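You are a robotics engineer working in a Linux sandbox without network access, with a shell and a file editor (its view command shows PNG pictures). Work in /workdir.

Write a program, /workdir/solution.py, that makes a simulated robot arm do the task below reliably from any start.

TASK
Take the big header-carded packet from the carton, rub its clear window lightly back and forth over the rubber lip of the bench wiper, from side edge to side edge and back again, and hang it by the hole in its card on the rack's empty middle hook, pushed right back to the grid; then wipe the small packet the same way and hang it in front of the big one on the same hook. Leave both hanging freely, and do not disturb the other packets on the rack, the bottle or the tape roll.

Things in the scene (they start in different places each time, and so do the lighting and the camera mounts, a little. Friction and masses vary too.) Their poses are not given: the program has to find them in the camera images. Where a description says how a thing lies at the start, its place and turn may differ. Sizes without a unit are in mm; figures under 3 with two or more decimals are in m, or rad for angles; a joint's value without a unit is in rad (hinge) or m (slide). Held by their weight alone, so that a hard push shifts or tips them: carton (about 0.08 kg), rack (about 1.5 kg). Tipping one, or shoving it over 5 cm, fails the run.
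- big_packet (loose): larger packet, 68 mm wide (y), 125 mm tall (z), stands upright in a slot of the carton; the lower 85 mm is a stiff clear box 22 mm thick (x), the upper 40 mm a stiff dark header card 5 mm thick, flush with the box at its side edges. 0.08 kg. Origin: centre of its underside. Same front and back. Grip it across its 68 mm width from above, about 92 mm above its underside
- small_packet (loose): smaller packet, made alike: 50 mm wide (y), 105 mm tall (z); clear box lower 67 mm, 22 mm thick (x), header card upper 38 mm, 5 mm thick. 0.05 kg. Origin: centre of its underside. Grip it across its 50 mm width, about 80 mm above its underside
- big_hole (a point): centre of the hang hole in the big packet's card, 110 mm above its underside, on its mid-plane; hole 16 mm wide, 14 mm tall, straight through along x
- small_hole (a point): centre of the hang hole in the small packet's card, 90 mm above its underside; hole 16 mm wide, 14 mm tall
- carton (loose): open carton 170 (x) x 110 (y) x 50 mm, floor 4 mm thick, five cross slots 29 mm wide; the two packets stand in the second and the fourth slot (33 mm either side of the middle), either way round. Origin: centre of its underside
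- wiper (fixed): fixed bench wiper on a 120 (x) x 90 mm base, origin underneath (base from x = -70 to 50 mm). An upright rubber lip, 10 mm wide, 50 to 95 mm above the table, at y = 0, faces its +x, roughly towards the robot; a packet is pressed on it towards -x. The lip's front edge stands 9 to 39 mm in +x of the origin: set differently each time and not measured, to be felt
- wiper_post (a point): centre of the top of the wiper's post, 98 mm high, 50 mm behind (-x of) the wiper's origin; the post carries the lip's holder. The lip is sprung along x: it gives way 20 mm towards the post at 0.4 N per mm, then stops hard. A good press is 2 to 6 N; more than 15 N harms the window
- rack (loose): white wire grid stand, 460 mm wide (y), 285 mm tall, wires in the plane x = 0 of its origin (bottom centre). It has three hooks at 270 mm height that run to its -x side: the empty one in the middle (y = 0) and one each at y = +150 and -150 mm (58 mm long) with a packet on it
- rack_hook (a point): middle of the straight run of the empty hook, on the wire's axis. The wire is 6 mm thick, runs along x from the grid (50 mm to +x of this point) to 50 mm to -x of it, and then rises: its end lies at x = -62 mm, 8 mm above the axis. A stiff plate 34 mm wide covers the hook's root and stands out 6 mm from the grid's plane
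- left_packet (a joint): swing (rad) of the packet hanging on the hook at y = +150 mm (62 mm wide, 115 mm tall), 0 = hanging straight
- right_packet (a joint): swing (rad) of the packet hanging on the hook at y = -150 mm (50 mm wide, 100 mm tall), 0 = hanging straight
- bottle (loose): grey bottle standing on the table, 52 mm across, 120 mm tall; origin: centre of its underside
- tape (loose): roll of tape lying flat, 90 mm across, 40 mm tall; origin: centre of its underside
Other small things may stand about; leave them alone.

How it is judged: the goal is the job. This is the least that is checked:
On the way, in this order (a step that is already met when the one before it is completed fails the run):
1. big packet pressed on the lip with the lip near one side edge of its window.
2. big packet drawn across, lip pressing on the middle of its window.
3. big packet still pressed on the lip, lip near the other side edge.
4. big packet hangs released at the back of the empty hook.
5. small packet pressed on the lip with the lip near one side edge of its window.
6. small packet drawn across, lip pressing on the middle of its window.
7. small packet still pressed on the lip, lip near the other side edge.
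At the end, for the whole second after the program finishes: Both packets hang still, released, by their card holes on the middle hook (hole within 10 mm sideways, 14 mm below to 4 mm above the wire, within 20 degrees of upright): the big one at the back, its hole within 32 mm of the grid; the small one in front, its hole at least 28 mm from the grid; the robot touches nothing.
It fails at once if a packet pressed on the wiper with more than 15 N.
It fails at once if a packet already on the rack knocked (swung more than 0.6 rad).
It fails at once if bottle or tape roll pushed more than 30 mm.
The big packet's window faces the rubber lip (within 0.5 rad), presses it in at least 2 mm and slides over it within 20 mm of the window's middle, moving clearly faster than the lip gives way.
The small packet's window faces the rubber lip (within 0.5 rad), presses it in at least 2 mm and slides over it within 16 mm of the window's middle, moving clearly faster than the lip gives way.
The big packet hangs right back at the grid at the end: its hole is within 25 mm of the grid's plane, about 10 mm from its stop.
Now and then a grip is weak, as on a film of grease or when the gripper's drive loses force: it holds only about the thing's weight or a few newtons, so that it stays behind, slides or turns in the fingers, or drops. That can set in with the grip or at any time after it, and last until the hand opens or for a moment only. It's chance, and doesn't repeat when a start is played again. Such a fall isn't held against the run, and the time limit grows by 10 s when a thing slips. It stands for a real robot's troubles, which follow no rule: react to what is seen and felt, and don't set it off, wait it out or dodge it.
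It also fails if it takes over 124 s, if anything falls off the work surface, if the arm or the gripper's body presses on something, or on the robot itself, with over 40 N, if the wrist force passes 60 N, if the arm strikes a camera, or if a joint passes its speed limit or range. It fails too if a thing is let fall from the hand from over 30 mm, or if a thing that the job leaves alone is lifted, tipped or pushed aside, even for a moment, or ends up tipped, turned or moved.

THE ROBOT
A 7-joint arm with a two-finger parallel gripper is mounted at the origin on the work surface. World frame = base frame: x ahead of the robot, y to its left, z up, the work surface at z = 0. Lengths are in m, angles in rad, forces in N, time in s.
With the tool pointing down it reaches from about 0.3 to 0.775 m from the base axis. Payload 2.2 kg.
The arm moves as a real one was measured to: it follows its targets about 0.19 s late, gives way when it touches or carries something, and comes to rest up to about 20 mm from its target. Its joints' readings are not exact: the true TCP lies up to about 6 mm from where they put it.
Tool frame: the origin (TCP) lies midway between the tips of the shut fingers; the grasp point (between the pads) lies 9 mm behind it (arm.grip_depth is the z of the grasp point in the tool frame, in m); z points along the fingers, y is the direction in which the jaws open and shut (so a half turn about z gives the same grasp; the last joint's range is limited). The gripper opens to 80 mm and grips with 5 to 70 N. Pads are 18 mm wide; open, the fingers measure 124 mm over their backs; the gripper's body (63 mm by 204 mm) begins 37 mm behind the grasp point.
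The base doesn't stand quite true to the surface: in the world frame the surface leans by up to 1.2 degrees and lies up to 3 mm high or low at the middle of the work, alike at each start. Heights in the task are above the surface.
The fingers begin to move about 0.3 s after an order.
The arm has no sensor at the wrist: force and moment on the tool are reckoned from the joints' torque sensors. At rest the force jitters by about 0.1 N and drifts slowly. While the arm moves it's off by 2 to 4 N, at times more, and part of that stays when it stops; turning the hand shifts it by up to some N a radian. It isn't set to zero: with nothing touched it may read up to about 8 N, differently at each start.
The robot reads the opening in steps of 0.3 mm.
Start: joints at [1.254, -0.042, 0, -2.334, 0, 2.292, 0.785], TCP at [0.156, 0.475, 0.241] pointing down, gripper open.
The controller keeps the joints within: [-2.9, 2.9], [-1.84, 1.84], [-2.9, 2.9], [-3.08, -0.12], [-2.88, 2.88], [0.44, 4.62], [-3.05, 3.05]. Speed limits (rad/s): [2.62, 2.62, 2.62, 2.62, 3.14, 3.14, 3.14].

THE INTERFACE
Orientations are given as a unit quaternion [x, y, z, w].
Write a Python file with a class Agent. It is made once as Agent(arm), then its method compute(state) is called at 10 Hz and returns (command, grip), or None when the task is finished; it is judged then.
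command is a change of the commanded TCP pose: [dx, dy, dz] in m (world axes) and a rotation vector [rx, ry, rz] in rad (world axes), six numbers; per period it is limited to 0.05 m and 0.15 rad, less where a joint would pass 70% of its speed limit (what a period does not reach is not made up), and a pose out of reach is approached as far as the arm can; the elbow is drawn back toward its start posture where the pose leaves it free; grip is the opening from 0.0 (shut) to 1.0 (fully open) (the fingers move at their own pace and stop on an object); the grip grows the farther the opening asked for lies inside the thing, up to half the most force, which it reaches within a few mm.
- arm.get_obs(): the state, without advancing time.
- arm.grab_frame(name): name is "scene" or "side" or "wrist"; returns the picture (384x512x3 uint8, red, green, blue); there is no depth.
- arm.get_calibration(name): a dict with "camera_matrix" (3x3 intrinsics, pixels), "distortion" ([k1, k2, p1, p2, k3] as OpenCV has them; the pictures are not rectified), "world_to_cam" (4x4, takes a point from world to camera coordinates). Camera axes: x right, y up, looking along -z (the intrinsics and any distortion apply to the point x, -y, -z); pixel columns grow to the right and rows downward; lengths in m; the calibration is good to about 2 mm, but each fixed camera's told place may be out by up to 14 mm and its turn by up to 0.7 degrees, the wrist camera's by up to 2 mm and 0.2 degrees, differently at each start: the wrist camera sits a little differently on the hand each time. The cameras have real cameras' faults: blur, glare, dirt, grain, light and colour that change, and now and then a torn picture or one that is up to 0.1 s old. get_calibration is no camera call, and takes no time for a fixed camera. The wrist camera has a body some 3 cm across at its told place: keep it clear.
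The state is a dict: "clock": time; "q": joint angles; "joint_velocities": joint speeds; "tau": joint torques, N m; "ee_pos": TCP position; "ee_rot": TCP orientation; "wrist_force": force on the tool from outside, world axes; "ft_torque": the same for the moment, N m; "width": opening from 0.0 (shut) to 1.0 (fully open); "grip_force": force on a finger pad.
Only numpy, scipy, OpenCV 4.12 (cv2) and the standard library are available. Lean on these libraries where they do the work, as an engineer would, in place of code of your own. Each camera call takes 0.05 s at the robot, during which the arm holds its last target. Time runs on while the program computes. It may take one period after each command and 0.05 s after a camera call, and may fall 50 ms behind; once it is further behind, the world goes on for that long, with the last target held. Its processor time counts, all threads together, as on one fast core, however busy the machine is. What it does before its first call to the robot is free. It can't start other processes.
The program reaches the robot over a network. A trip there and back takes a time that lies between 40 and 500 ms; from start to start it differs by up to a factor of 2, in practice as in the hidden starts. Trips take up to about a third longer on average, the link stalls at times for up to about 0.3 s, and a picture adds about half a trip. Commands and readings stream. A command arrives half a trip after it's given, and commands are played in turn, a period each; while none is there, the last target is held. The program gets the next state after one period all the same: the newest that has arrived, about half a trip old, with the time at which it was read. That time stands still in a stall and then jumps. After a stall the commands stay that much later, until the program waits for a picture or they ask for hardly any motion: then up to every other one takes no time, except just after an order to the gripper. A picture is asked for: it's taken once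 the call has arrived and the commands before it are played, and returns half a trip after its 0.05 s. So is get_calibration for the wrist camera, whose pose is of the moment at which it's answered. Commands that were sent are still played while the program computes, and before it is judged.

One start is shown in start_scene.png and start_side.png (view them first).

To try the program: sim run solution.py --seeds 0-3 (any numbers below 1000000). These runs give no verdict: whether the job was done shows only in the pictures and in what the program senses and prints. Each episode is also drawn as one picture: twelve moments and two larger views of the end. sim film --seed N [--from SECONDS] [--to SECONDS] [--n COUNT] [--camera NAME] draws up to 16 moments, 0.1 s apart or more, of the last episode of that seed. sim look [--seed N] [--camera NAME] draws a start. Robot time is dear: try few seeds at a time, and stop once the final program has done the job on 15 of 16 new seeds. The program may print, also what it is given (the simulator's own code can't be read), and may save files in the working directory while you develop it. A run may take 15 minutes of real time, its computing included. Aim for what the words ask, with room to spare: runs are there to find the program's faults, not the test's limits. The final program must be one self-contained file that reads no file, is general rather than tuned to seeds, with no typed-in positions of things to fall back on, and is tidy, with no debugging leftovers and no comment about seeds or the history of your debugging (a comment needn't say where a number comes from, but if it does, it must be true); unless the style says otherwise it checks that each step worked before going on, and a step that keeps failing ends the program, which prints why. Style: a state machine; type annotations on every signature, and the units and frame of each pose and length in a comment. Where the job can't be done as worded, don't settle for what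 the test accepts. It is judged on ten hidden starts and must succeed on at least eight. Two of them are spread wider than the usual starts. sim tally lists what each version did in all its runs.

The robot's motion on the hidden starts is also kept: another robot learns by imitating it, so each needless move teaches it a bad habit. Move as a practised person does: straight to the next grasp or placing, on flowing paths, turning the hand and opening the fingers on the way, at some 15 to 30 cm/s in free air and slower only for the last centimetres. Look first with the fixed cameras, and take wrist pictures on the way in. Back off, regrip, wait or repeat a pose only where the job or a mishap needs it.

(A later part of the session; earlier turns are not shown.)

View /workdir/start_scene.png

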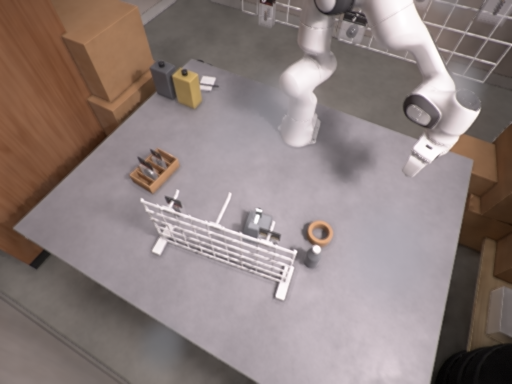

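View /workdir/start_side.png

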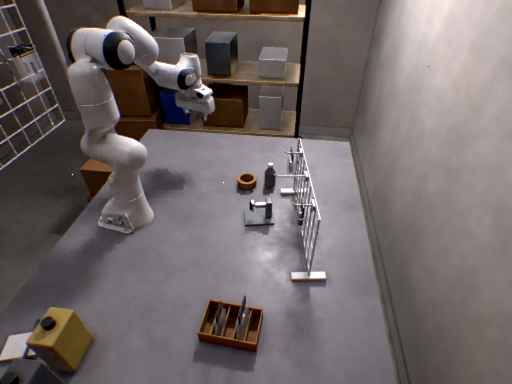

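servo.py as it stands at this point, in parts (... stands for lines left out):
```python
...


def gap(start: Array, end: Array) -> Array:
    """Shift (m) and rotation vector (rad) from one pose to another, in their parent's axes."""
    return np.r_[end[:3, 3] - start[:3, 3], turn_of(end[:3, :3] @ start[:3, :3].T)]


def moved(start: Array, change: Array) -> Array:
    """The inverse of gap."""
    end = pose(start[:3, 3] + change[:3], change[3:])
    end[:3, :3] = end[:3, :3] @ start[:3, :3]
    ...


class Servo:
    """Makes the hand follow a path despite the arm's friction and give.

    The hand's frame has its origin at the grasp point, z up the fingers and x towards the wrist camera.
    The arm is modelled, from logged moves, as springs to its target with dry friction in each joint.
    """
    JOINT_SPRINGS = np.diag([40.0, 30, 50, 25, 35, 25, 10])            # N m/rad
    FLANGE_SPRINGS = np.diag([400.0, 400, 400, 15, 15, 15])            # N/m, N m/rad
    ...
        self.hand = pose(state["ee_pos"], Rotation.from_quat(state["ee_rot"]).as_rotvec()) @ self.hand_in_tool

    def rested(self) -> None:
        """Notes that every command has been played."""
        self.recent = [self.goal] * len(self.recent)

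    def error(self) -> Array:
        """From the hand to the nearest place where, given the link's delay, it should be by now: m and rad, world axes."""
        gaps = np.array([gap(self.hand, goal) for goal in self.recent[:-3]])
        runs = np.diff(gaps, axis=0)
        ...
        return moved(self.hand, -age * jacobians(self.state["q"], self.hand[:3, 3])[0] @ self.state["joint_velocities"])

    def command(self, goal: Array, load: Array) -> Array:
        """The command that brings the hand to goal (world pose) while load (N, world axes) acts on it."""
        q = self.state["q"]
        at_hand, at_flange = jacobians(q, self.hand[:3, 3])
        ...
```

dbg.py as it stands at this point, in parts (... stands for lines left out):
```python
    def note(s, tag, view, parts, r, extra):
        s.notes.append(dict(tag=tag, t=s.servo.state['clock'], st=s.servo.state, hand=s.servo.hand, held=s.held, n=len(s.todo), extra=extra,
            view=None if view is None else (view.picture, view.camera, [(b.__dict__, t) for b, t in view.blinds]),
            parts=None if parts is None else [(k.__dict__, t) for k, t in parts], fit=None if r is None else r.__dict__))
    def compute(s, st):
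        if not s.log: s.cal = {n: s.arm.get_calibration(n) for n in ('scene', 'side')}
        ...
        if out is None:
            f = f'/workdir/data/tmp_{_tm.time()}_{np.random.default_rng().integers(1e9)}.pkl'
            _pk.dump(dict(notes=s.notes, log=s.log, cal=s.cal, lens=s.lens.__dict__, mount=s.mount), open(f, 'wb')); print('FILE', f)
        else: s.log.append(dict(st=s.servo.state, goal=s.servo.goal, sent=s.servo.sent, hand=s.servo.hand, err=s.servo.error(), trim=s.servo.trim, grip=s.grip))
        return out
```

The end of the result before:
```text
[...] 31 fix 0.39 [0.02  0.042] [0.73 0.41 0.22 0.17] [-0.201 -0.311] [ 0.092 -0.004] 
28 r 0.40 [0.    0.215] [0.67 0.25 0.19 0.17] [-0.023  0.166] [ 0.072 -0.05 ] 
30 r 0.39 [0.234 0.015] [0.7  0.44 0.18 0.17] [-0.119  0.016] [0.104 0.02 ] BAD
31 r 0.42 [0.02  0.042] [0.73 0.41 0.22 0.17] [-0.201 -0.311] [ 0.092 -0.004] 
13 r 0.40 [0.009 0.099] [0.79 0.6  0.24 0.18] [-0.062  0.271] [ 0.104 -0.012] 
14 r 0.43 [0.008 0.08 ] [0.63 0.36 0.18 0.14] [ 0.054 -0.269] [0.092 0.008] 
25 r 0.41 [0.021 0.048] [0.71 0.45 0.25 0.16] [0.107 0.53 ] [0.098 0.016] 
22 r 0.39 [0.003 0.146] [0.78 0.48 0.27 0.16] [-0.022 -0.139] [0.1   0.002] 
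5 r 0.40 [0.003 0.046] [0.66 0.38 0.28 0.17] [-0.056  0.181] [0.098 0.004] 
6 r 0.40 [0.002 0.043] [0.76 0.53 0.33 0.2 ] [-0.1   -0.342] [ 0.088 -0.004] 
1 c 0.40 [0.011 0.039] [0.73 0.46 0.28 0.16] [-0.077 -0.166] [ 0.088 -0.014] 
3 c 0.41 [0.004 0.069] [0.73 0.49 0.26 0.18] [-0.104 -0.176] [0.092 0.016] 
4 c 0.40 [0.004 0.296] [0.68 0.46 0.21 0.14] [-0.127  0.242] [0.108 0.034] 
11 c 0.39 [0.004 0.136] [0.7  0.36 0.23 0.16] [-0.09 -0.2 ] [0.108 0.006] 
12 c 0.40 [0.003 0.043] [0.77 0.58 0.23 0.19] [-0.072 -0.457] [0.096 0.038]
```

```bash
cd /workdir; python3 - <<'E'
s=open('vis.py').read()
s=s.replace("import Rotation","import Rotation, Slerp")
s=s.replace("RACK = Shape(boxes=FEET","PLATE = (-6, 1, -17, 17, 258, 281)\nRACK = Shape(boxes=FEET")
s=s.replace("GRID = Shape(boxes=FEET + [(-6, 1, -17, 17, 258, 281)], wires=SIDE_HOOKS + POSTS + UPRIGHTS + RAILS)","GRID = Shape(boxes=FEET + [PLATE], wires=SIDE_HOOKS + POSTS + UPRIGHTS + RAILS)\nFRAME = Shape(boxes=FEET + [PLATE], wires=SIDE_HOOKS + RAILS[-1:])  # as seen from above, with the grid edge-on")
s=s.replace('''               step: float) -> Array:
    """How well the picture's edges match the upright shape, for each [yaw, y, x] of a level grid.
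''','''               step: float, attitude: Array = np.eye(4)) -> Array:
    """How well the picture's edges match the shape, posed by attitude, for each [yaw, y, x] of a level grid.
''')
s=s.replace('''        turn = pose(rotvec=(0, 0, yaw))
        middles, halves = (apply(turn, p) for p in shape.outline(apply(turn.T, eye), step))
''','''        place = pose(rotvec=(0, 0, yaw)) @ attitude
        middles, halves = shape.outline(apply(inv(place), eye), step)
        middles, halves = apply(place, middles), halves @ place[:3, :3].T
''')
s=s.replace('''        gx, gy = cv2.Sobel(flat, -1, 1, 0), cv2.Sobel(flat, -1, 0, 1)
        xx, xy, yy = (cv2.transform(p, np.ones((1, 3))) for p in (gx * gx, gx * gy, gy * gy))
        noise = np.median((xx + yy)[valid > 0.5][::7]) if valid.max() > 0.5 else 0.0
        weight = valid / (xx + yy + 6 * noise + 300)
        cos, sin = (cv2.GaussianBlur(p * weight, (0, 0), 0.7) for p in (yy - xx, -2 * xy))  # of twice the edge's angle
''','''        cos, sin = edge_field(flat, valid, 0.7)
''')
s=s.replace("def score_grid(",'''def edge_field(image: Array, valid: Array, blur: float) -> tuple[Array, Array]:
    """Cosine and sine of twice the angle of the edge at each pixel, fading where there is none; blur in px."""
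    gx, gy = cv2.Sobel(image, -1, 1, 0), cv2.Sobel(image, -1, 0, 1)
    xx, xy, yy = (cv2.transform(p, np.ones((1, 3))) for p in (gx * gx, gx * gy, gy * gy))
    noise = np.median((xx + yy)[valid > 0.5][::7]) if valid.max() > 0.5 else 0.0
    weight = valid / (xx + yy + 6 * noise + 300)
    return cv2.GaussianBlur((yy - xx) * weight, (0, 0), blur), cv2.GaussianBlur(-2 * xy * weight, (0, 0), blur)


def sample(image: Array, pixels: Array) -> Array:
    """The image's values at a two-dimensional array of pixels; zero outside it."""
    return cv2.remap(image, pixels.astype(np.float32), None, cv2.INTER_LINEAR)


def score_grid(''')
s=s.replace("slack: float = 0.0, count: int = 1) -> list[tuple[float, Array]]:","slack: float = 0.0, count: int = 1,\n           attitude: Array = np.eye(4)) -> list[tuple[float, Array]]:")
s=s.replace("The best upright world poses","The best world poses").replace("cell, yaws, step) for view in views]","cell, yaws, step, attitude) for view in views]")
s=s.replace("        found.append((float(total.max()) / len(views), pose(centre + (*cells[::-1] * cell, 0), (0, 0, yaws[turn]))))","        place = pose(centre + (*cells[::-1] * cell, 0), (0, 0, yaws[turn])) @ attitude\n        found.append((float(total.max()) / len(views), place))")
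s=s.replace("    spread: Array   # their standard deviations\n","").replace("Fit(values * prior, prior, np","Fit(values * prior, np").replace("np.sqrt(np.diag(inv(information))) * prior, ","")
s=s.replace("        self.card = Shape(solids=card, lines=edges)\n","        self.bounds = (-11, 11, -side, side, 0, top)  # mm\n        self.card = Shape(solids=card, lines=edges)\n")
open('vis.py','w').write(s)

s=open('find.py').read()
s=s.replace("ts, tape = search(views, TAPE, (0.5, 0, 0), (0.22, 0.56), cell, square, 0.014, slack)[0]","tape = search(views, TAPE, (0.5, 0, 0), (0.22, 0.56), cell, square, 0.014, slack)[0][1]")
s=s.replace("bs, bottle = search(views, BOTTLE, tape[:3, 3], (0.16, 0.12), cell, square, 0.012, slack)[0]","bottle = search(views, BOTTLE, (0.55, 0, 0), (0.22, 0.56), cell, square, 0.012, slack)[0][1]")
a=s.index("    distinct: list");b=s.index("def unlike_carton")
s=s[:a]+'''    taken, distinct = [(carton, 0.11), (tape, 0.09), (bottle, 0.06)], []
    for _, wiper in sorted(wipers, key=lambda found: -found[0]):
        if (inv(rack) @ wiper)[0, 3] < -0.07 and all(distance(wiper, other) > room for other, room in taken):
            distinct.append(wiper)
            taken.append((wiper, 0.04))
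    return Layout(rack, carton, tape, bottle, distinct) if rack_score > 0.2 and carton_score > 0.3 and distinct else None


'''+s[b:]
s=s.replace("np.median(cv2.remap(brown, rim[None].astype(np.float32), None, cv2.INTER_LINEAR))","np.median(sample(brown, rim[None]))")
s=s.replace('''    pixels = view.project(places.reshape(-1, 1, 3) + top).astype(np.float32)
    greyness = cv2.remap(grey.image[..., 0], pixels, None, cv2.INTER_LINEAR).mean(1).reshape(places.shape[:2]) / 60
''','''    greyness = sample(grey.image[..., 0], view.project(places.reshape(-1, 1, 3) + top)).mean(1).reshape(places.shape[:2]) / 60
''')
a=s.index("def find_in_hand");b=s.index("def fit_wiper")
s=s[:a]+'''def find_in_hand(view: View, hand: Array, packet: Packet, guess: Array) -> tuple[Array, float]:
    """The packet's pose in the hand's frame, though it may have slid or turned, and how surely it was seen."""
    cos, sin = edge_field(cv2.GaussianBlur(view.image, (0, 0), 1.0), view.valid, 2.0)
    eye = view.camera[:3, 3]
    trials = []
    for pitch in spread(0.8, 0.08):
        turned = pose(rotvec=(0, pitch, 0)) @ guess
        slides = np.array([(x, 0, z) for x in spread(0.009, 0.0015) for z in np.arange(-0.033, 0.007, 0.0015)]) @ turned[:3, :3].T
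        middles, halves = packet.shape.outline(apply(inv(hand @ turned), eye), 0.01)
        points = apply(hand @ turned, middles) + (slides @ hand[:3, :3].T)[:, None]
        pixels = view.project(points)
        dx, dy = np.moveaxis(unit(view.project(points + halves @ (hand @ turned)[:3, :3].T) - pixels), 2, 0)
        scores = ((dx * dx - dy * dy) * sample(cos, pixels) + 2 * dx * dy * sample(sin, pixels)).mean(1)
        trials.append((scores.max(), pose(slides[scores.argmax()]) @ turned))
    fits = []
    for bonus, start in [(0.04, guess)] + [(0.0, place) for _, place in sorted(trials, key=lambda trial: -trial[0])[:2]]:
        result = fit(view, lambda v: [(packet.shape, hand @ pose(v[:3], v[3:]) @ start)],
                     (0.002, 0.002, 0.002, 0.01, 0.04, 0.01), (0.005,), (5, 2.5, 1.5))
        fits.append((pose(result.values[:3], result.values[3:]) @ start, result.support[0] + bonus))
    return max(fits, key=lambda found: found[1])


def card_darkness(view: View, packet: Packet, place: Array) -> float:
    """The share of the card, posed so in the world, at which the picture is darker than the table."""
    spots = [(0, y * packet.width, z) for y in (-0.42, -0.25, 0.25, 0.42)
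             for z in np.linspace(packet.window + 0.01, packet.height - 0.002, 5)]
    points = apply(place, spots)
    light = sample(view.image[..., 0], view.project(points)[None])[0]
    return float(np.mean((light < 0.9 * np.median(view.image[::4, ::4, 0])) & view.sees(points)))


def find_loose(view: View, packet: Packet, centre: Array, reach: float) -> tuple[Array, float]:
    """The world pose of a packet that stands, leans or lies within reach (m) of centre, and how surely it was seen.

    centre is a point of the table, m in the world frame.
    """
    middle = shift(z=packet.window)
    found = []
    for pitch, floor in ((0.0, 0.0), (0.0, 0.045), (0.4, 0.0), (0.8, 0.0), (1.2, 0.0), (np.pi / 2, 0.0), (np.pi / 2, 0.048)):
        attitude = pose((0, 0, floor + packet.window * np.cos(pitch) + 0.011 * np.sin(pitch)), (0, -pitch, 0)) @ inv(middle)
        yaws = spread(np.pi if pitch else np.pi / 2, np.pi / 30)[1:]
        found += search([view], packet.shape, centre, (reach, reach), max(0.002, reach / 56), yaws, 0.012, 0.0, 3, attitude)
    fits = []
    for _, start in sorted(found, key=lambda trial: -trial[0] * card_darkness(view, packet, trial[1]))[:6]:
        result = fit(view, lambda v: [(packet.shape, nudge(start @ middle, v) @ inv(middle))],
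                     (0.005, 0.005, 0.005, 0.04, 0.1, 0.04), (0.005,))
        place = nudge(start @ middle, result.values) @ inv(middle)
        fits.append((place, result.support[0] * card_darkness(view, packet, place)))
    return max(fits, key=lambda trial: trial[1])


'''+s[b:]
a=s.index("def fit_rack");b=s.index("def find_rack")
s=s[:a]+'''def fit_rack(view: View, guess: Array, edge_on: bool = False) -> tuple[Array, float]:
    """The rack's world pose, from a guess that is right to a few millimetres, and how surely it was seen."""
    def model(v: Array) -> Parts:
        place = nudge(guess @ KNEE, v) @ inv(KNEE)
        return [(HOOK, place), (FRAME if edge_on else GRID, place)]

    prior = (0.002, 0.002, 0.001, 0.001, 0.001, 0.003) if edge_on else (0.005, 0.005, 0.004, 0.01, 0.01, 0.04)
    result = fit(view, model, prior, (0.002, 0.008 if edge_on else 0.015), (5, 2.5, 1.5, 1.0))
    return model(result.values)[0][1], float(np.sqrt(result.support.prod()))


'''+s[b:]
s=s.replace("def find_rack(view: View, guess: Array) -> tuple[Array, Fit]:","def find_rack(view: View, guess: Array) -> tuple[Array, float]:")
s+='''

def find_hanging(view: View, rack: Array, packet: Packet) -> tuple[Array, float]:
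    """The world pose of the packet on the middle hook, and how surely it was seen."""
    hole = shift(z=packet.hole)
    start = search([view], packet.card, apply(rack, (-packet.berth - 0.012, 0, 0.266 - packet.hole)), (0.026, 0.008), MM,
                   yaw_of(rack) + spread(0.2, 0.04), 0.004)[0][1] @ hole
    result = fit(view, lambda v: [(packet.card, nudge(start, v) @ inv(hole))], (0.002, 0.002, 0.002, 0.03, 0.03, 0.04),
                 (0.003,), (2.5, 1.5))
    place = nudge(start, result.values) @ inv(hole)
    return place, result.support[0]
'''
s=s.replace("def spread(",'''def distance(a: Array, b: Array) -> float:
    """Level distance (m) between two world poses."""
    return float(np.linalg.norm((a - b)[:2, 3]))


def spread(''')
open('find.py','w').write(s)
E
cat > servo.py <<'E'
# ---------------------------------------------------------------- arm

PERIOD = 0.1  # s
LINKS = ((0, 0.333, 0), (0, 0, -1), (0, 0.316, 1), (0.0825, 0, 1), (-0.0825, 0.384, -1), (0, 0, 1), (0.088, 0, 1))
FLANGE, GRASP_POINT = 0.107, 0.2104  # m from the last joint's origin, along its axis
JOINT_RANGES = np.array([(-2.9, 2.9), (-1.84, 1.84), (-2.9, 2.9), (-3.08, -0.12), (-2.88, 2.88), (0.44, 4.62), (-3.05, 3.05)])
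JOINT_STEPS = 0.4 * PERIOD * np.array([2.62] * 4 + [3.14] * 3)  # rad a period, well inside the controller's cap

Leg = tuple[Array, float]  # a world pose of the hand and the speed (m/s) at which to go there


def jacobians(q: Array) -> tuple[Array, Array]:
    """The arm's Jacobians (world axes) at the grasp point and at the flange."""
    frame, axes, origins = np.eye(4), [], []
    for (a, d, twist), angle in zip(LINKS, q):  # modified Denavit-Hartenberg: m, m, quarter turns
        frame = frame @ pose((a, 0, 0), (twist * np.pi / 2, 0, 0)) @ pose((0, 0, d), (0, 0, angle))
        axes.append(frame[:3, 2])
        origins.append(frame[:3, 3])
    at_hand, at_flange = (np.hstack([np.cross(axes, apply(frame, (0, 0, z)) - np.array(origins)), axes]).T
                          for z in (GRASP_POINT, FLANGE))
    return at_hand, at_flange


def joint_step(q: Array, change: Array) -> Array:
    """What the controller makes (rad) of one period's change of the hand's pose; it also draws the elbow back."""
    at_hand = jacobians(q)[0]
    elbow = -0.054 * q * (0, 0, 1, 0, 1, 0, 0)
    return elbow + np.linalg.pinv(at_hand) @ (change - at_hand @ elbow)


def gap(start: Array, end: Array) -> Array:
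    """Shift (m) and rotation vector (rad) from one pose to another, in their parent's axes."""
    return np.r_[end[:3, 3] - start[:3, 3], turn_of(end[:3, :3] @ start[:3, :3].T)]


def moved(start: Array, change: Array) -> Array:
    """The inverse of gap."""
    end = pose(start[:3, 3] + change[:3], change[3:])
    end[:3, :3] = end[:3, :3] @ start[:3, :3]
    return end


def flow(start: Array, legs: Sequence[Leg], blend: int = 5) -> Array:
    """World poses from start on, one a period, through legs whose corners are rounded over blend periods."""
    points = np.array([start] + [end for end, _ in legs])
    steps = np.array([gap(a, b) for a, b in zip(points[:-1], points[1:])])
    spans = np.maximum(np.linalg.norm(steps[:, :3], axis=1) / [speed for _, speed in legs],
                       np.linalg.norm(steps[:, 3:], axis=1) / 0.9)  # s, turning at 0.9 rad/s at most
    times = np.r_[0, np.cumsum(spans + 1e-6)]
    ticks = np.clip(np.arange(1 - blend, np.ceil(times[-1] / PERIOD) + blend) * PERIOD, 0, times[-1])
    turns = Slerp(times, Rotation.from_matrix(points[:, :3, :3]))(ticks).as_matrix().reshape(-1, 9)
    columns = [*turns.T, *(np.interp(ticks, times, column) for column in points[:, :3, 3].T)]
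    kernel = np.hanning(blend + 2)[1:-1] ** 0.5
    smooth = np.transpose([np.convolve(column, kernel / kernel.sum(), "valid") for column in columns])
    path = np.tile(np.eye(4), (len(smooth), 1, 1))
    path[:, :3, :3] = Rotation.from_matrix(smooth[:, :9].reshape(-1, 3, 3)).as_matrix()
    path[:, :3, 3] = smooth[:, 9:]
    return path


class Servo:
    """Makes the hand follow a path despite the arm's friction and give.

    The hand's frame has its origin at the grasp point, z up the fingers and x towards the wrist camera.
    The arm is modelled, from logged moves, as springs to its target with dry friction in each joint.
    """
    JOINT_SPRINGS = np.diag([40.0, 30, 50, 25, 35, 25, 10])         # N m/rad
    FLANGE_SPRINGS = np.diag([400.0, 400, 400, 15, 15, 15])         # N/m, N m/rad
    FRICTION = np.array([0.36, 1.2, 0.75, 0.93, 0.78, 0.87, 0.46])  # N m
    BIAS = np.array([0.1, 0.8, 0.48, -0.38, 0.0, 0.07, -0.06])      # N m, pulls on each joint
    ZEROS = np.array([0, 0.004, 0.002, 0, 0.017, 0.003, 0.010])     # rad, true less read; from wrist pictures
    TOLERANCE = np.array([0.3 * MM] * 3 + [0.003] * 3)              # m and rad, left uncorrected

    def __init__(self, state: dict, grip_depth: float) -> None:
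        self.hand_in_tool = pose((0, 0, grip_depth), (np.pi, 0, 0))
        self.read(state)
        self.goal = self.hand                                # world pose that the hand is meant to have
        self.q = np.array(state["q"])                        # rad, the joint angles expected there
        self.sent = self.read_hand @ inv(self.hand_in_tool)  # commanded world pose of the TCP
        self.recent = [self.goal] * 8                        # the last goals, newest last
        self.drag = np.zeros(7)                              # share of each joint's friction that is made up for
        self.trim = np.zeros(6)                              # m and rad, world axes

    def read(self, state: dict) -> None:
        """Takes in a state: the hand's world pose as read and as it truly is, and its speed (m/s, rad/s)."""
        self.state = state
        at_hand = jacobians(state["q"])[0]
        self.read_hand = pose(state["ee_pos"], Rotation.from_quat(state["ee_rot"]).as_rotvec()) @ self.hand_in_tool
        self.hand = moved(self.read_hand, at_hand @ self.ZEROS)
        self.speed = at_hand @ state["joint_velocities"]

    def rested(self) -> None:
        """Notes that every command has been played."""
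        self.recent = [self.goal] * len(self.recent)
        self.q = np.array(self.state["q"])

    def give_way(self) -> None:
        """Stops pushing: makes where the hand is its goal."""
        self.goal = self.hand
        self.trim = np.clip(self.trim, -0.003, 0.003)
        self.rested()

    def error(self) -> Array:
        """From the hand to the nearest place where, given the link's delay, it should be by now: m and rad, world axes."""
        gaps = np.array([gap(self.hand, goal) for goal in self.recent[:-3]])
        runs = np.diff(gaps, axis=0)
        shares = -(gaps[:-1, :3] * runs[:, :3]).sum(1) / ((runs[:, :3] ** 2).sum(1) + 1e-12)
        nearest = gaps[:-1] + np.clip(shares, 0, 1)[:, None] * runs
        return nearest[np.linalg.norm(nearest[:, :3], axis=1).argmin()]

    def pace(self, path: Array) -> Iterator[Array]:
        """The poses of a path, with more put in wherever a joint would go too fast."""
        at, changes = 0.0, [gap(a, b) for a, b in zip(path[:-1], path[1:])]
        while at < len(changes):
            at = min(at + 1 / max(1.0, np.max(abs(joint_step(self.q, changes[int(at)])) / JOINT_STEPS)), len(changes))
            yield path[-1] if at == len(changes) else moved(path[int(at)], (at % 1) * changes[int(at)])

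    def leeway(self, legs: Sequence[Leg]) -> float:
        """How near (rad) any joint would come to the end of its range on these legs."""
        q, least, path = self.q, np.inf, flow(self.goal, legs, 1)
        for a, b in zip(path[:-1], path[1:]):
            q = q + joint_step(q, gap(a, b))
            least = min(least, np.min(q - JOINT_RANGES[:, 0]), np.min(JOINT_RANGES[:, 1] - q))
        return least

    def command(self, goal: Array, load: Array) -> Array:
        """The command that brings the hand to goal (world pose) while load (N, world axes) acts on it."""
        advance = joint_step(self.q, gap(self.goal, goal))
        self.q = self.q + advance
        at_hand, at_flange = jacobians(self.q)
        calm = 1 / (1 + (np.linalg.norm(gap(self.recent[0], goal)[:3]) / 0.05) ** 4)  # no feedback on fast moves
        error = self.error() * calm
        error -= np.clip(error, -self.TOLERANCE, self.TOLERANCE)
        self.drag = np.clip(self.drag + (advance + 0.3 * np.linalg.pinv(at_hand) @ error) / 0.005, -1, 1)
        self.trim = np.clip(self.trim + 0.1 * error, -0.04, 0.04)
        torque = 0.9 * self.FRICTION * self.drag - self.BIAS - at_hand[:3].T @ load
        springs = self.JOINT_SPRINGS + at_flange.T @ self.FLANGE_SPRINGS @ at_flange
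        offset = at_hand @ (np.linalg.solve(springs, torque) - self.ZEROS) + self.trim
        change = gap(self.sent, moved(goal, offset) @ inv(self.hand_in_tool))
        change /= max(1.0, np.linalg.norm(change[:3]) / 0.045, np.linalg.norm(change[3:]) / 0.13)
        self.goal, self.sent, self.recent = goal, moved(self.sent, change), self.recent[1:] + [goal]
        return change
E
python3 - <<'E'
s=open('agent.py').read()
head=s[:s.index("# ---------------------------------------------------------------- the job")]
head=head.replace("for y in (-150, 150)]\n","for y in (-150, 150)] + [(-60, y, 12) for y in (-230, 230)]\n")
body='''# ---------------------------------------------------------------- the job

LEAN = 0.18         # rad that the hand leans back from a packet: keeps the wrist off the hooks and the grid in view
PRESS = 0.009       # m that the lip is pushed in, which takes 3.6 N
LIP_SPRING = 400.0  # N/m
SEEN = 0.33         # least share of an outline that must lie on edges for a thing to count as seen
OPENING = 0.08      # m, the gripper's widest
FIRM = 18.0         # N on a pad; less is a weak grip


class Step(Enum):
    SURVEY = "look with the fixed cameras"
    LOCATE = "find the packet in the carton"
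    GRASP = "grasp the packet"
    FIND_WIPER = "find the wiper"
    PRESS = "press the packet on the lip"
    RUB = "rub the packet over the lip"
    FIND_HOOK = "find the hook"
    THREAD = "thread the packet on the hook"
    RELEASE = "leave the packet hanging"
    INSPECT = "see the packet hang"
    SET_DOWN = "set the packet down for a new grip"
    SEEK = "find the loose packet"
    PICK_UP = "pick up the fallen packet"
    DONE = "finish"


class Mishap(Exception):
    """Breaks off a step and names the one that deals with what went wrong."""

    def __init__(self, remedy: Step, why: str) -> None:
        super().__init__(why)
        self.remedy = remedy


Moves = Generator[Array, None, None]  # yields the hand's next world pose once a period
Phase = Generator[Array, None, Step]  # the same, and returns the step that follows


class Agent:
    """A state machine: each Step is the method of its name."""
    TRIES = 4  # mishaps in one step, with one packet, that end the program

    def __init__(self, arm: Any) -> None:
        self.arm = arm
        self.servo: Optional[Servo] = None
        self.lens: Optional[Lens] = None      # of the wrist camera
        self.mount = np.eye(4)                # the wrist camera in the hand's frame
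        self.layout: Optional[Layout] = None
        self.rack = self.carton = self.wiper = np.eye(4)  # world poses
        self.rack_known = False               # whether the wrist camera has seen the rack
        self.lip = 0.009                      # m from the wiper's origin to the free lip's front edge
        self.depth = PRESS                    # m that the window is moved in beyond the free lip's front edge
        self.side = 1.0                       # sign of the packet's offset along the wiper's y at the start of the rub
        self.tilt = 0.0                       # rad that the packet leans back while it is rubbed
        self.todo = [BIG, SMALL]
        self.place = np.eye(4)                # the packet's world pose when it was last out of the hand
        self.waiting: Optional[Array] = None  # the world pose of the next packet in the carton
        self.held: Optional[Array] = None     # the packet's pose in the hand's frame
        self.wiped = self.hooked = False
        self.grip = 1.0                       # opening asked for, 0 to 1
        self.push = np.zeros(3)               # N, world axes, expected on the packet from what it touches
        self.step = Step.SURVEY
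        self.mishaps: Counter = Counter()
        self.machine = self.run()

    def compute(self, state: dict) -> Optional[tuple[Array, float]]:
        if self.servo is None:
            self.servo = Servo(state, self.arm.grip_depth)
        self.servo.read(state)
        goal = next(self.machine, None)
        if goal is None:
            return None
        weight = 0.0 if self.held is None else 9.81 * self.packet.mass
        return self.servo.command(goal, self.push - (0, 0, weight)), self.grip

    def run(self) -> Moves:
        while self.step is not Step.DONE:
            try:
                self.step = yield from getattr(self, self.step.name.lower())()
            except Mishap as mishap:
                self.mishaps[self.step] += 1
                self.push = np.zeros(3)
                print(f"{self.servo.state['clock']:.1f} s, {self.packet.name} packet, {self.step.value}: {mishap}")
                if self.mishaps[self.step] >= self.TRIES:
                    print(f"Giving up: failed {self.TRIES} times to {self.step.value}.")
                    return
                self.step = mishap.remedy
        print("Stopped." if self.todo else "Both packets are wiped and hang on the middle hook.")

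    def note(self, *a): pass  #DBG

    # ------------------------------------------------------------ planning

    @property
    def packet(self) -> Packet:
        return self.todo[0]

    @property
    def margin(self) -> float:
        """Room (m) to leave the rack."""
        return 0.015 if self.rack_known else 0.025

    def balls(self) -> Array:
        """BODY and the packet in the hand."""
        if self.held is None:
            return BODY
        side = self.packet.width / 2 - 0.01
        centres = [(0, y, z) for y in (-side, 0, side) for z in np.linspace(0.01, self.packet.height - 0.01, 6)]
        return np.vstack([BODY, np.c_[apply(self.held, centres), np.full(len(centres), 0.015)]])

    def clear(self, hand: Array) -> Array:
        return eased(hand, self.rack, self.margin, self.balls())

    def way(self, end: Array, legs: Sequence[Leg] = ()) -> list[Leg]:
        """The legs given, followed by fast ones through free air to a world pose of the hand."""
        start = legs[-1][0] if legs else self.servo.goal
        return [*legs, *((via, FAST) for via in route(start, end, self.rack, self.margin, self.balls()))]

    def swing(self, end: Array) -> list[Leg]:
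        """As way, for the empty hand; a wide swing keeps to an arc, since one close to the base winds the arm up."""
        start = self.servo.goal
        first, last = (np.arctan2(hand[1, 3], hand[0, 3]) for hand in (start, end))
        if abs(last - first) < 1.1:
            return self.way(end)
        for height in (0.23, 0.33):
            vias = [moved(start, share * gap(start, end)) for share in (0.3, 0.5, 0.7)]
            for via, bearing in zip(vias, first + (last - first) * np.array([0.3, 0.5, 0.7])):
                via[:3, 3] = 0.43 * np.cos(bearing), 0.43 * np.sin(bearing), height
            if not any(intrusion(via, self.rack, self.margin) for via in vias):
                break
        legs: list[Leg] = []
        for via in vias + [end]:
            legs = self.way(self.clear(via), legs)
        return legs

    def take_off(self) -> list[Leg]:
        """Legs that take the packet off the lip, or out of the carton and above the things on the table."""
        start = self.servo.goal
        if np.linalg.norm((start - self.wiping(PRESS, 0, self.held, self.tilt))[:3, 3]) < 0.045:
            return [(pose(0.01 * self.wiper[:3, 2] - 0.024 * self.wiper[:3, 0]) @ start, NEAR)]
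        height = (start @ self.held)[2, 3]
        if height > 0.06:
            return []
        return self.way(self.clear(shift(z=0.135 - height) @ start), [(shift(z=0.06 - height) @ start, 0.15)])

    def wiping(self, depth: float, y: float, held: Array, tilt: float) -> Array:
        """The hand's world pose with the window depth m beyond the free lip's edge and its middle y m beside it."""
        lip_foot = self.wiper @ shift(depth - self.lip, y, 0.055)
        below_middle = 0.0175 - min(0.008, 0.1 * tilt)  # m; a leaning window rests on the lip's foot
        return lip_foot @ lean(tilt) @ shift(-0.011, 0, below_middle - self.packet.window / 2) @ inv(held)

    def at_lip(self, depth: float, side: float) -> Array:
        """The hand's world pose with the lip near one side edge of the window (side is 1 or -1)."""
        return self.wiping(depth, side * (self.packet.width / 2 - 0.005), self.held, self.tilt)

    def crowding(self, held: Array, tilt: float) -> float:
        """How far (m) rubbing the packet, held so and tilted so, would bring the hand too near the rack."""
        return max(intrusion(self.wiping(PRESS, y, held, tilt), self.rack, 0.018) for y in spread(0.03, 0.015))

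    def hanging(self, x: float, z: float) -> Array:
        """The hand's world pose with the packet upright and its hole at (x, 0, z) m in the rack's frame."""
        return self.rack @ shift(x, 0, z - self.packet.hole) @ inv(self.held)

    def table(self, x: float, y: float) -> Array:
        """The world point (m) of the table at x and y, on the plane that the carton stands on."""
        return apply(self.carton, apply(inv(self.carton), (x, y, 0)) * (1, 1, 0))

    def squeeze(self, hand: Array, balls: Array) -> float:
        """How deep (m) the hand, at this world pose, would reach into the room left round the rack and the other things."""
        things = [(self.wiper @ shift(0.01), 0.075, 0.01), (self.wiper @ shift(-0.01), 0.03, 0.1), (self.wiper @ shift(0.045), 0.03, 0.1),
                  (self.layout.tape, 0.055, 0.04), (self.layout.bottle, 0.04, 0.12)]  # world pose, radius, height
        things += [(self.carton @ shift(x), 0.075, 0.05) for x in (-0.035, 0.035)]
        things += [] if self.waiting is None else [(self.waiting, 0.03, 0.11)]
        centres = apply(hand, balls[:, :3])
        depth = intrusion(hand, self.rack, self.margin, balls)
        for place, radius, height in things:
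            inside = np.minimum(radius - np.linalg.norm(centres[:, :2] - place[:2, 3], axis=1), height - centres[:, 2])
            depth = max(depth, np.max(inside + balls[:, 3] + 0.008))
        return depth

    def free_spot(self) -> Array:
        """A world pose on the table, near by, at which the held packet can be stood and then grasped anew."""
        here, balls = self.servo.goal, self.balls()
        turned = abs(turn_of(self.held)[1]) > 0.6
        yaws = spread(np.pi, np.pi / 6)[1:] if turned else [yaw_of(here)]
        spots = [pose(self.table(x, y), (0, 0, yaw)) for x in np.arange(0.36, 0.57, 0.04) for y in spread(0.32, 0.04) for yaw in yaws]
        spots.sort(key=lambda spot: np.linalg.norm(gap(here, spot @ inv(self.held)) * (1, 1, 1, 0.1, 0.1, 0.1)))
        rehearsals = 0
        for spot in spots:
            hand, regrasp = spot @ inv(self.held), facing_out(spot) @ shift(z=self.packet.grasp) @ lean(0.1)
            if rehearsals < 25 and cramp(hand) + cramp(regrasp) + self.squeeze(hand, balls) + self.squeeze(regrasp, BODY) == 0:
                rehearsals += 1
                if self.servo.leeway(self.carry_to(spot) + [(hand, NEAR)]) > 0.03:
                    return spot
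        raise Mishap(Step.DONE, "there is no free place for it")

    def carry_to(self, spot: Array) -> list[Leg]:
        """Legs that bring the packet upright to a little above a world pose on the table."""
        here, low = self.servo.goal, shift(z=0.025) @ spot @ inv(self.held)
        straight = [moved(here, share * gap(here, low)) for share in (0.3, 0.5, 0.7)]
        if here[2, 3] > 0.08 and not any(self.squeeze(hand, self.balls()) for hand in straight):
            return [(low, NEAR)]
        height = max(here[2, 3], 0.22)
        legs = self.way(self.clear(shift(z=height - low[2, 3]) @ low), self.way(self.clear(shift(z=height - here[2, 3]) @ here)))
        return [(hand, 0.18) for hand, _ in self.way(low, legs)]

    # ------------------------------------------------------------ moving and sensing

    def go(self, *legs: Leg, hold: int = 0, blend: int = 5, guard: float = 15.0) -> Generator[Array, None, bool]:
        """Moves through legs and holds the last for some periods; gives way and returns False if met by guard N."""
        servo = self.servo
        path = flow(servo.goal, legs, blend) if legs else [servo.goal]
        resting = np.array(servo.state["wrist_force"])
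        for goal in chain(servo.pace(path), [path[-1]] * hold):
            self.feel_grip()
            if np.linalg.norm(servo.state["wrist_force"] - resting) > guard:
                servo.give_way()
                yield servo.goal
                return False
            resting += 0.04 * (servo.state["wrist_force"] - resting)  # the reading drifts as the arm moves
            yield goal
        return True

    def arrive(self, *legs: Leg, tolerance: float = 0.007, blend: int = 5, hold: int = 3) -> Moves:
        """Moves through legs, and waits a little if the hand is not yet within tolerance (m) of their end."""
        if not (yield from self.go(*legs, hold=hold, blend=blend)):
            raise Mishap(self.step, "the hand met something on the way")
        for _ in range(12):
            if np.linalg.norm(gap(self.servo.hand, self.servo.goal)[:3]) < tolerance:
                return
            yield from self.go(hold=1)

    def feel_grip(self) -> None:
        if self.held is None or self.hooked:
            return
        state = self.servo.state
        if state["width"] * OPENING < self.packet.width - 0.008:
            self.place, self.held = self.servo.hand @ self.held, None
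            raise Mishap(Step.SEEK, "it slipped out of the fingers")
        if state["grip_force"] < FIRM and self.step not in (Step.SET_DOWN, Step.THREAD):
            raise Mishap(Step.SET_DOWN, f"the grip has weakened to {state['grip_force']:.0f} N")

    def take_hold(self, legs: Sequence[Leg], remedy: Step) -> Moves:
        """Goes in along legs with the fingers open and shuts them on the packet."""
        packet = self.packet
        self.grip = min(1.0, (packet.width + 0.022) / OPENING)
        if (yield from self.go(*legs, guard=8.0)):
            yield from self.arrive(tolerance=0.005, hold=0)
            self.grip = (packet.width - 0.02) / OPENING
            for _ in range(15):
                yield self.servo.goal
                width, force = self.servo.state["width"] * OPENING, self.servo.state["grip_force"]
                if force > FIRM and abs(width - packet.width) < 0.004:
                    self.held = inv(self.servo.hand) @ self.place
                    self.note('grasped', None, None, None, np.r_[turn_of(self.held)[1], gap(legs[-1][0], self.servo.hand)])  #DBG
                    return
            why = f"the fingers hold {width / MM:.0f} mm with {force:.0f} N"
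            yield from self.let_go()
        else:
            why = "the fingers met something on the way in"
        yield from self.go((self.servo.goal @ shift(z=0.05), NEAR), guard=np.inf)
        raise Mishap(remedy, why)

    def let_go(self) -> Moves:
        self.grip, self.held = min(1.0, (self.packet.width + 0.022) / OPENING), None
        for _ in range(25):
            yield self.servo.goal
            if self.servo.state["width"] * OPENING > self.packet.width + 0.002:
                return
        raise Mishap(Step.DONE, "the fingers do not open")

    def look(self) -> View:
        """A wrist picture; the hand may still be creeping, and the picture is older than the state that follows it."""
        picture = self.arm.grab_frame("wrist")
        self.servo.read(self.arm.get_obs())
        self.servo.rested()
        return View(picture, self.lens, moved(self.servo.hand, -0.15 * self.servo.speed) @ self.mount)

    def look_with_packet(self) -> View:
        """As look; also measures how the packet sits in the hand, and checks that it has not slipped."""
        view = self.look()
        self.feel_grip()
        hand = view.camera @ inv(self.mount)
        held, seen = find_in_hand(view, hand, self.packet, self.held)
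        slip = gap(self.held @ shift(z=self.packet.grasp), held @ shift(z=self.packet.grasp))
        self.note('held', view, [(self.packet.shape, hand @ held)], seen, slip)  #DBG
        if seen > SEEN:
            self.held = held
            slid, turned = np.hypot(slip[0], slip[2]), abs(slip[4])
            if (slid > 0.005 or turned > 0.09) and self.step not in (Step.SET_DOWN, Step.THREAD):
                raise Mishap(Step.SET_DOWN, f"it slid {slid / MM:.0f} mm and turned {turned:.2f} rad in the fingers")
        view.blinds.append((self.packet.shape, hand @ self.held))
        return view

    def measure_press(self) -> float:
        """How far (m) the lip is pushed in; also corrects the wiper's place sideways."""
        view = self.look_with_packet()
        wiper, lip, result = fit_wiper(view, self.wiper, find_lip(view, self.wiper), (5, 2.5, 1.5))
        self.note('press', view, [(WIPER, wiper), (LIP, wiper @ shift(-lip))], result.support, np.r_[self.lip - lip, self.tilt, (inv(wiper) @ view.camera @ inv(self.mount) @ self.held)[1, 3], gap(self.wiper@shift(z=.08), wiper@shift(z=.08))])  #DBG
        if result.support.min() < SEEN:
            raise Mishap(Step.FIND_WIPER, "the lip is not to be seen")
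        self.wiper = self.wiper @ shift(y=apply(inv(self.wiper) @ wiper, (-lip, 0, 0.09))[1])
        return self.lip - lip

    # ------------------------------------------------------------ the steps

    def survey(self) -> Phase:
        views = []
        for name in ("scene", "side"):
            lens = Lens(self.arm.get_calibration(name))
            views.append(View(self.arm.grab_frame(name), lens, lens.pose))
        self.lens = Lens(self.arm.get_calibration("wrist"))
        self.servo.read(self.arm.get_obs())
        self.mount = inv(self.servo.read_hand) @ self.lens.pose
        self.layout = find_layout(views)
        yield self.servo.goal
        if self.layout is None:
            raise Mishap(Step.SURVEY, "the rack, the carton or the wiper is not to be seen")
        self.rack, self.carton, self.wiper = self.layout.rack, self.layout.carton, self.layout.wipers.pop(0)
        for v in views: self.note('fixed', v, [(RACK, self.rack), (CARTON, self.carton), (WIPER, self.wiper), (TAPE, self.layout.tape), (BOTTLE, self.layout.bottle)], None, None)  #DBG
        return Step.LOCATE

    def locate(self) -> Phase:
        back = 0.05 + 0.025 * self.mishaps[Step.LOCATE]  # m; another viewpoint gets round glare
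        yield from self.arrive(*self.swing(self.clear(level(self.carton) @ shift(-back, 0, 0.19) @ lean(LEAN))))
        view = self.look()
        carton, places, seen = find_in_carton(view, self.carton, self.todo)
        self.note('carton', view, [(CARTON, carton)] + [(k.card, t) for k, t in zip(self.todo, places)], seen, gap(self.carton, carton))  #DBG
        if seen[0] < SEEN:
            raise Mishap(Step.LOCATE, "the carton is not to be seen")
        self.carton, self.place, self.waiting = carton, places[0], places[1] if len(places) > 1 else None
        if seen[1] < SEEN + 0.07:
            raise Mishap(Step.LOCATE if self.mishaps[Step.LOCATE] < 2 else Step.SEEK, "the packet is not to be seen")
        return Step.GRASP

    def grasp(self) -> Phase:
        packet = self.packet

        def awkwardness(angle: float) -> float:
            hand = shift(z=packet.grasp) @ lean(angle)
            return (intrusion(self.place @ hand, self.rack, self.margin) + self.crowding(inv(hand), 0.0)
                    + cramp(self.place @ hand) + cramp(self.wiping(-0.03, 0, inv(hand), 0.0)) + 0.01 * abs(angle - LEAN))

        angle = LEAN if self.hooked else min(LEAN + spread(0.12, 0.04)[1:], key=awkwardness)
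        grasp = self.place @ shift(z=packet.grasp) @ lean(angle)
        above = pose(self.place[:3, 2] * (packet.height - packet.grasp + 0.028)) @ grasp
        legs = [(above, NEAR), (pose(self.place[:3, 2] * 0.015) @ grasp, 0.08), (grasp, 0.05)]
        yield from self.take_hold(legs, Step.INSPECT if self.hooked else Step.SEEK)
        return Step.RELEASE if self.hooked else Step.FIND_HOOK if self.wiped else Step.FIND_WIPER

    def find_wiper(self) -> Phase:
        spot = self.clear(level(self.wiper) @ shift(-0.095, 0, 0.14) @ inv(self.held))
        yield from self.arrive(*self.way(spot, self.take_off()))
        view = self.look_with_packet()
        wiper, lip, result = find_wiper(view, self.wiper)
        self.note('wiper', view, [(WIPER, wiper), (LIP, wiper @ shift(-lip))], result.support, np.r_[lip, gap(self.wiper, wiper)])  #DBG
        if result.support.min() < SEEN or not 0.005 < lip < 0.043:
            if result.support[0] > SEEN:
                self.wiper = wiper
            elif self.layout.wipers:
                self.layout.wipers.append(self.wiper)
                self.wiper = self.layout.wipers.pop(0)
            raise Mishap(Step.FIND_WIPER, "the wiper is not to be seen")
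        self.wiper, self.lip, self.depth = wiper, lip, PRESS
        self.layout.wipers.clear()
        self.tilt = min(np.arange(0, 0.31, 0.05), key=lambda tilt: self.crowding(self.held, tilt) + 0.03 * tilt)
        self.side = -np.copysign(1.0, (inv(self.rack) @ self.wiper)[1, 3])
        return Step.PRESS

    def press(self) -> Phase:
        legs = self.way(shift(z=0.02) @ self.at_lip(-0.028, self.side))
        legs += [(self.at_lip(-0.01, self.side), NEAR), (self.at_lip(0.0, self.side), SLOW)]
        if not (yield from self.go(*legs, blend=4, guard=9.0)):
            raise Mishap(Step.FIND_WIPER, "the packet met something short of the lip")
        for _ in range(3):
            self.push = -LIP_SPRING * PRESS * self.wiper[:3, 0]
            yield from self.arrive((self.at_lip(self.depth, self.side), SLOW), blend=2)
            pressed = self.measure_press()
            if abs(pressed - PRESS) < 0.003:
                return Step.RUB
            self.depth += np.clip(PRESS - pressed, -0.006, 0.004)
        raise Mishap(Step.FIND_WIPER, f"the lip is pushed in by {pressed / MM:.0f} mm")

    def rub(self) -> Phase:
        for side in (-self.side, self.side):
            self.push = -LIP_SPRING * PRESS * self.wiper[:3, :3] @ (1, 0.5 * side, 0)  # with the lip's drag
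            yield from self.arrive((self.at_lip(self.depth, side), 0.05), tolerance=0.005, blend=3, hold=2)
        pressed = self.measure_press()
        if pressed < 0.004:
            raise Mishap(Step.FIND_WIPER, f"the lip is pushed in by only {pressed / MM:.0f} mm")
        self.push, self.wiped = np.zeros(3), True
        return Step.FIND_HOOK

    def find_hook(self) -> Phase:
        """First from a safe distance if the rack's pose is still rough, then from just before the hook's tip."""
        if self.rack_known:
            legs = self.take_off()
            if distance(self.servo.goal, self.hanging(-0.137, 0.277)) > 0.035 or self.servo.goal[2, 3] < 0.24:
                legs = self.way(self.hanging(-0.165, 0.277), legs)
            yield from self.arrive(*legs, (self.hanging(-0.137, 0.277), 0.08), hold=4)
        else:
            yield from self.arrive(*self.way(self.hanging(-0.16, 0.29), self.take_off()))
        view = self.look_with_packet()
        rack, seen = (fit_rack if self.rack_known else find_rack)(view, self.rack)
        self.note('hook2' if self.rack_known else 'hook1', view, [(HOOK, rack), (GRID, rack)], seen, gap(self.rack@KNEE, rack@KNEE))  #DBG
        if seen < SEEN or np.linalg.norm(rack[:2, 2]) > 0.04:
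            self.rack_known = False
            raise Mishap(Step.FIND_HOOK, "the hook is not to be seen")
        near, self.rack, self.rack_known = self.rack_known, rack, True
        return Step.THREAD if near else Step.FIND_HOOK

    def thread(self) -> Phase:
        """The hole follows the wire: over its raised tip, down its slope and on to the straight run."""
        bend = [(self.hanging(x, z), 0.025) for x, z in ((-0.128, 0.277), (-0.112, 0.277), (-0.098, 0.271), (-0.086, 0.2705))]
        if (yield from self.go(*bend, hold=3, blend=3, guard=6.0)):
            view = self.look_with_packet()
            rack, seen = fit_rack(view, self.rack, edge_on=True)
            hole = apply(inv(rack) @ view.camera @ inv(self.mount) @ self.held, (0, 0, self.packet.hole))
            self.note('on', view, [(HOOK, rack), (FRAME, rack)], seen, np.r_[gap(self.rack@KNEE, rack@KNEE), hole])  #DBG
            if seen > 0.25 and np.all(abs(hole - (-0.086, 0, 0.27)) < 0.0065):
                self.rack, self.hooked = rack, True
                return Step.RELEASE
        back = [leg for leg in bend[::-1] if (inv(self.servo.goal) @ leg[0])[0, 3] < 0]
        yield from self.go(*back, (self.hanging(-0.16, 0.277), 0.06), blend=3, guard=np.inf)
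        self.rack_known = False
        raise Mishap(Step.FIND_HOOK, "the hook is not through the hole")

    def release(self) -> Phase:
        berth = self.packet.berth
        legs = [(self.hanging(-berth - 0.01, 0.2705), 0.06), (self.hanging(-berth, 0.267), 0.02)]
        if (yield from self.go(*legs, hold=2, blend=3, guard=6.0)):
            yield from self.arrive(tolerance=0.002, hold=0)
        self.place = self.servo.hand @ self.held
        yield from self.let_go()
        yield from self.arrive((self.servo.goal @ shift(z=0.055), NEAR), (self.over_hook(), NEAR))
        return Step.INSPECT

    def over_hook(self) -> Array:
        """The hand's world pose from which the camera looks down on the hung packet."""
        return self.rack @ shift(-self.packet.berth - 0.085, 0, 0.325) @ lean(LEAN)

    def inspect(self) -> Phase:
        if distance(self.servo.goal, self.over_hook()) > 0.005:
            yield from self.arrive((self.over_hook(), NEAR))
        view = self.look()
        rack, rack_seen = fit_rack(view, self.rack, edge_on=True)
        self.note('hungrack', view, [(HOOK, rack), (FRAME, rack)], rack_seen, gap(self.rack@KNEE, rack@KNEE))  #DBG
        self.rack = rack if rack_seen > SEEN else self.rack
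        place, seen = find_hanging(view, self.rack, self.packet)
        x, y, z = apply(inv(self.rack) @ place, (0, 0, self.packet.hole))
        self.note('hung', view, [(HOOK, self.rack), (self.packet.card, place)], seen, np.r_[x, y, z, turn_of(inv(self.rack) @ place)])  #DBG
        if seen < SEEN or abs(y) > 0.008 or abs(z - 0.266) > 0.008:
            yield self.servo.goal
            self.hooked = not self.mishaps[Step.INSPECT]
            raise Mishap(Step.INSPECT if self.hooked else Step.SEEK, "it is not to be seen on the hook")
        if x < -self.packet.berth - (0.006 if self.packet is BIG else 0.03):
            self.place = place
            raise Mishap(Step.GRASP, f"it hangs {-x / MM:.0f} mm from the grid")
        self.todo.pop(0)
        self.wiped, self.hooked, self.waiting, self.mishaps = False, False, None, Counter()
        return Step.LOCATE if self.todo else Step.DONE

    def set_down(self) -> Phase:
        """Stands the packet where it was just lifted from, or else on a free part of the table, and lets go."""
        here = self.servo.hand @ self.held
        if distance(here, self.place) < 0.01 and here[2, 3] < 0.05 and self.place[2, 2] > 0.95:
            spot = self.place
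            self.servo.give_way()
        else:
            legs = self.take_off()[:1] if self.servo.goal[2, 3] > 0.08 else []
            yield from self.arrive(*legs, hold=1)
            self.look_with_packet()
            spot = self.free_spot()
            yield from self.arrive(*self.carry_to(spot))
            self.look_with_packet()
            yield from self.go((shift(z=0.01) @ spot @ inv(self.held), 0.06), blend=3, guard=5.0)
        yield from self.go((shift(z=-0.002) @ spot @ inv(self.held), 0.04), hold=3, blend=3, guard=5.0)
        self.place = spot
        yield from self.let_go()
        yield from self.go((self.servo.goal @ shift(z=0.06), NEAR))
        return Step.SEEK

    def seek(self) -> Phase:
        """Looks down where the packet was last known to be: widely, then again if it was seen only from aside."""
        packet = self.packet
        x, y = self.place[:2, 3] + ((0, 0), (-0.08, 0), (0, 0.17), (0, -0.17))[self.mishaps[Step.SEEK]]
        centre, reach = self.table(x, y), 0.16
        for _ in range(2):
            outward = np.arctan2(centre[1], centre[0]) / 2
            spot = self.clear(pose(centre, (0, 0, outward)) @ shift(-0.05, 0, 0.2) @ lean(LEAN))
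            yield from self.arrive(*self.way(spot, self.way(self.clear(shift(z=max(0.0, 0.17 - self.servo.goal[2, 3])) @ self.servo.goal))))
            view = self.look()
            if distance(pose(centre), self.carton) < 0.1:
                carton, places, seen = find_in_carton(view, self.carton, self.todo)
                self.note('carton', view, [(CARTON, carton)] + [(k.card, t) for k, t in zip(self.todo, places)], seen, gap(self.carton, carton))  #DBG
                self.carton = carton if seen[0] > SEEN else self.carton
                if seen.min() > SEEN + 0.12:
                    self.place = places[0]
                    return Step.GRASP
            if self.waiting is not None:
                view.blinds.append((Shape(solids=[(-6, 6, -28, 28, 60, 108)]), self.waiting))
            place, seen = find_loose(view, packet, centre, reach)
            self.note('loose', view, [(packet.shape, place)], seen, np.r_[place[:3, 3], place[:3, 2], centre, reach])  #DBG
            if seen < SEEN:
                raise Mishap(Step.SEEK, "it is not to be seen")
            middle = place @ shift(z=packet.window)
            near, centre, reach = distance(middle, pose(centre)) < 0.04, self.table(*middle[:2, 3]), 0.03
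            if near:
                break
        self.place = facing_out(place) if place[2, 2] > 0.9 else place
        return Step.GRASP if place[2, 2] > 0.9 else Step.PICK_UP

    def pick_up(self) -> Phase:
        """Grips a lying packet at the top of its box, the hand slanting over its card, so that it can be stood up."""
        packet, start = self.packet, self.servo.goal
        if self.place[2, 0] < 0:
            self.place = self.place @ pose(rotvec=(0, 0, np.pi))
        slope = np.arccos(self.place[2, 2])  # rad from upright
        plans = []
        for slant, laps in product((0.7, 0.55, 0.4), (-1, 0, 1)):
            grasp = self.place @ shift(0.004, 0, packet.window - 0.006) @ lean(min(slant - slope, 0.0))
            above, high = grasp @ shift(z=0.04), shift(z=0.1) @ grasp @ shift(z=0.04)
            turn = yaw_of(grasp) + 2 * np.pi * laps - yaw_of(start)
            if abs(turn) < 4.5:
                vias = [pose(start[:3, 3] + share * (high - start)[:3, 3], (0, 0, yaw_of(start) + share * turn)) for share in (0.35, 0.7)]
                legs = [(self.clear(via), FAST) for via in vias + [high]] + [(above, NEAR), (grasp, 0.04)]
                cost = self.squeeze(grasp, BODY) + cramp(grasp) + max(0.0, 0.05 - self.servo.leeway(legs))
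                plans.append((cost + 0.01 * (abs(turn) / 10 - slant), legs))
        yield from self.take_hold(min(plans, key=lambda plan: plan[0])[1], Step.SEEK)
        yield from self.go((shift(z=0.04) @ self.servo.goal, NEAR))
        return Step.SET_DOWN
'''
head=head.replace("def intrusion(",'''def facing_out(place: Array) -> Array:
    """A standing packet's world pose, turned half round if need be so that its x axis points away from the robot."""
    return place if place[:2, 0] @ place[:2, 3] > 0 else place @ pose(rotvec=(0, 0, np.pi))


def intrusion(''')
open('agent.py','w').write(head+body)
E
sed -i 's/^from itertools import product/from itertools import chain, product/; s/Generator, Optional/Generator, Iterator, Optional/' vis.py
sed -i "s/fit=None if r is None else r.__dict__/fit=None if r is None else dict(support=np.atleast_1d(r))/; s/trim=s.servo.trim,/trim=s.servo.trim, step=s.step.name, qs=s.servo.q,/" dbg.py
sh build.sh; python3 t_coarse.py | grep BAD
cat > sum.sh <<'E'
for s in "$@"; do echo == $s; python3 show.py r_$s x | grep -v fixed | cut -c1-120; done
E
time sim run dev.py --seeds 28,30,25,2 | python3 ren.py r | grep -v -e FILE -e printed -e drawn; sh sum.sh 28 30 25 2 | grep -v held
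```

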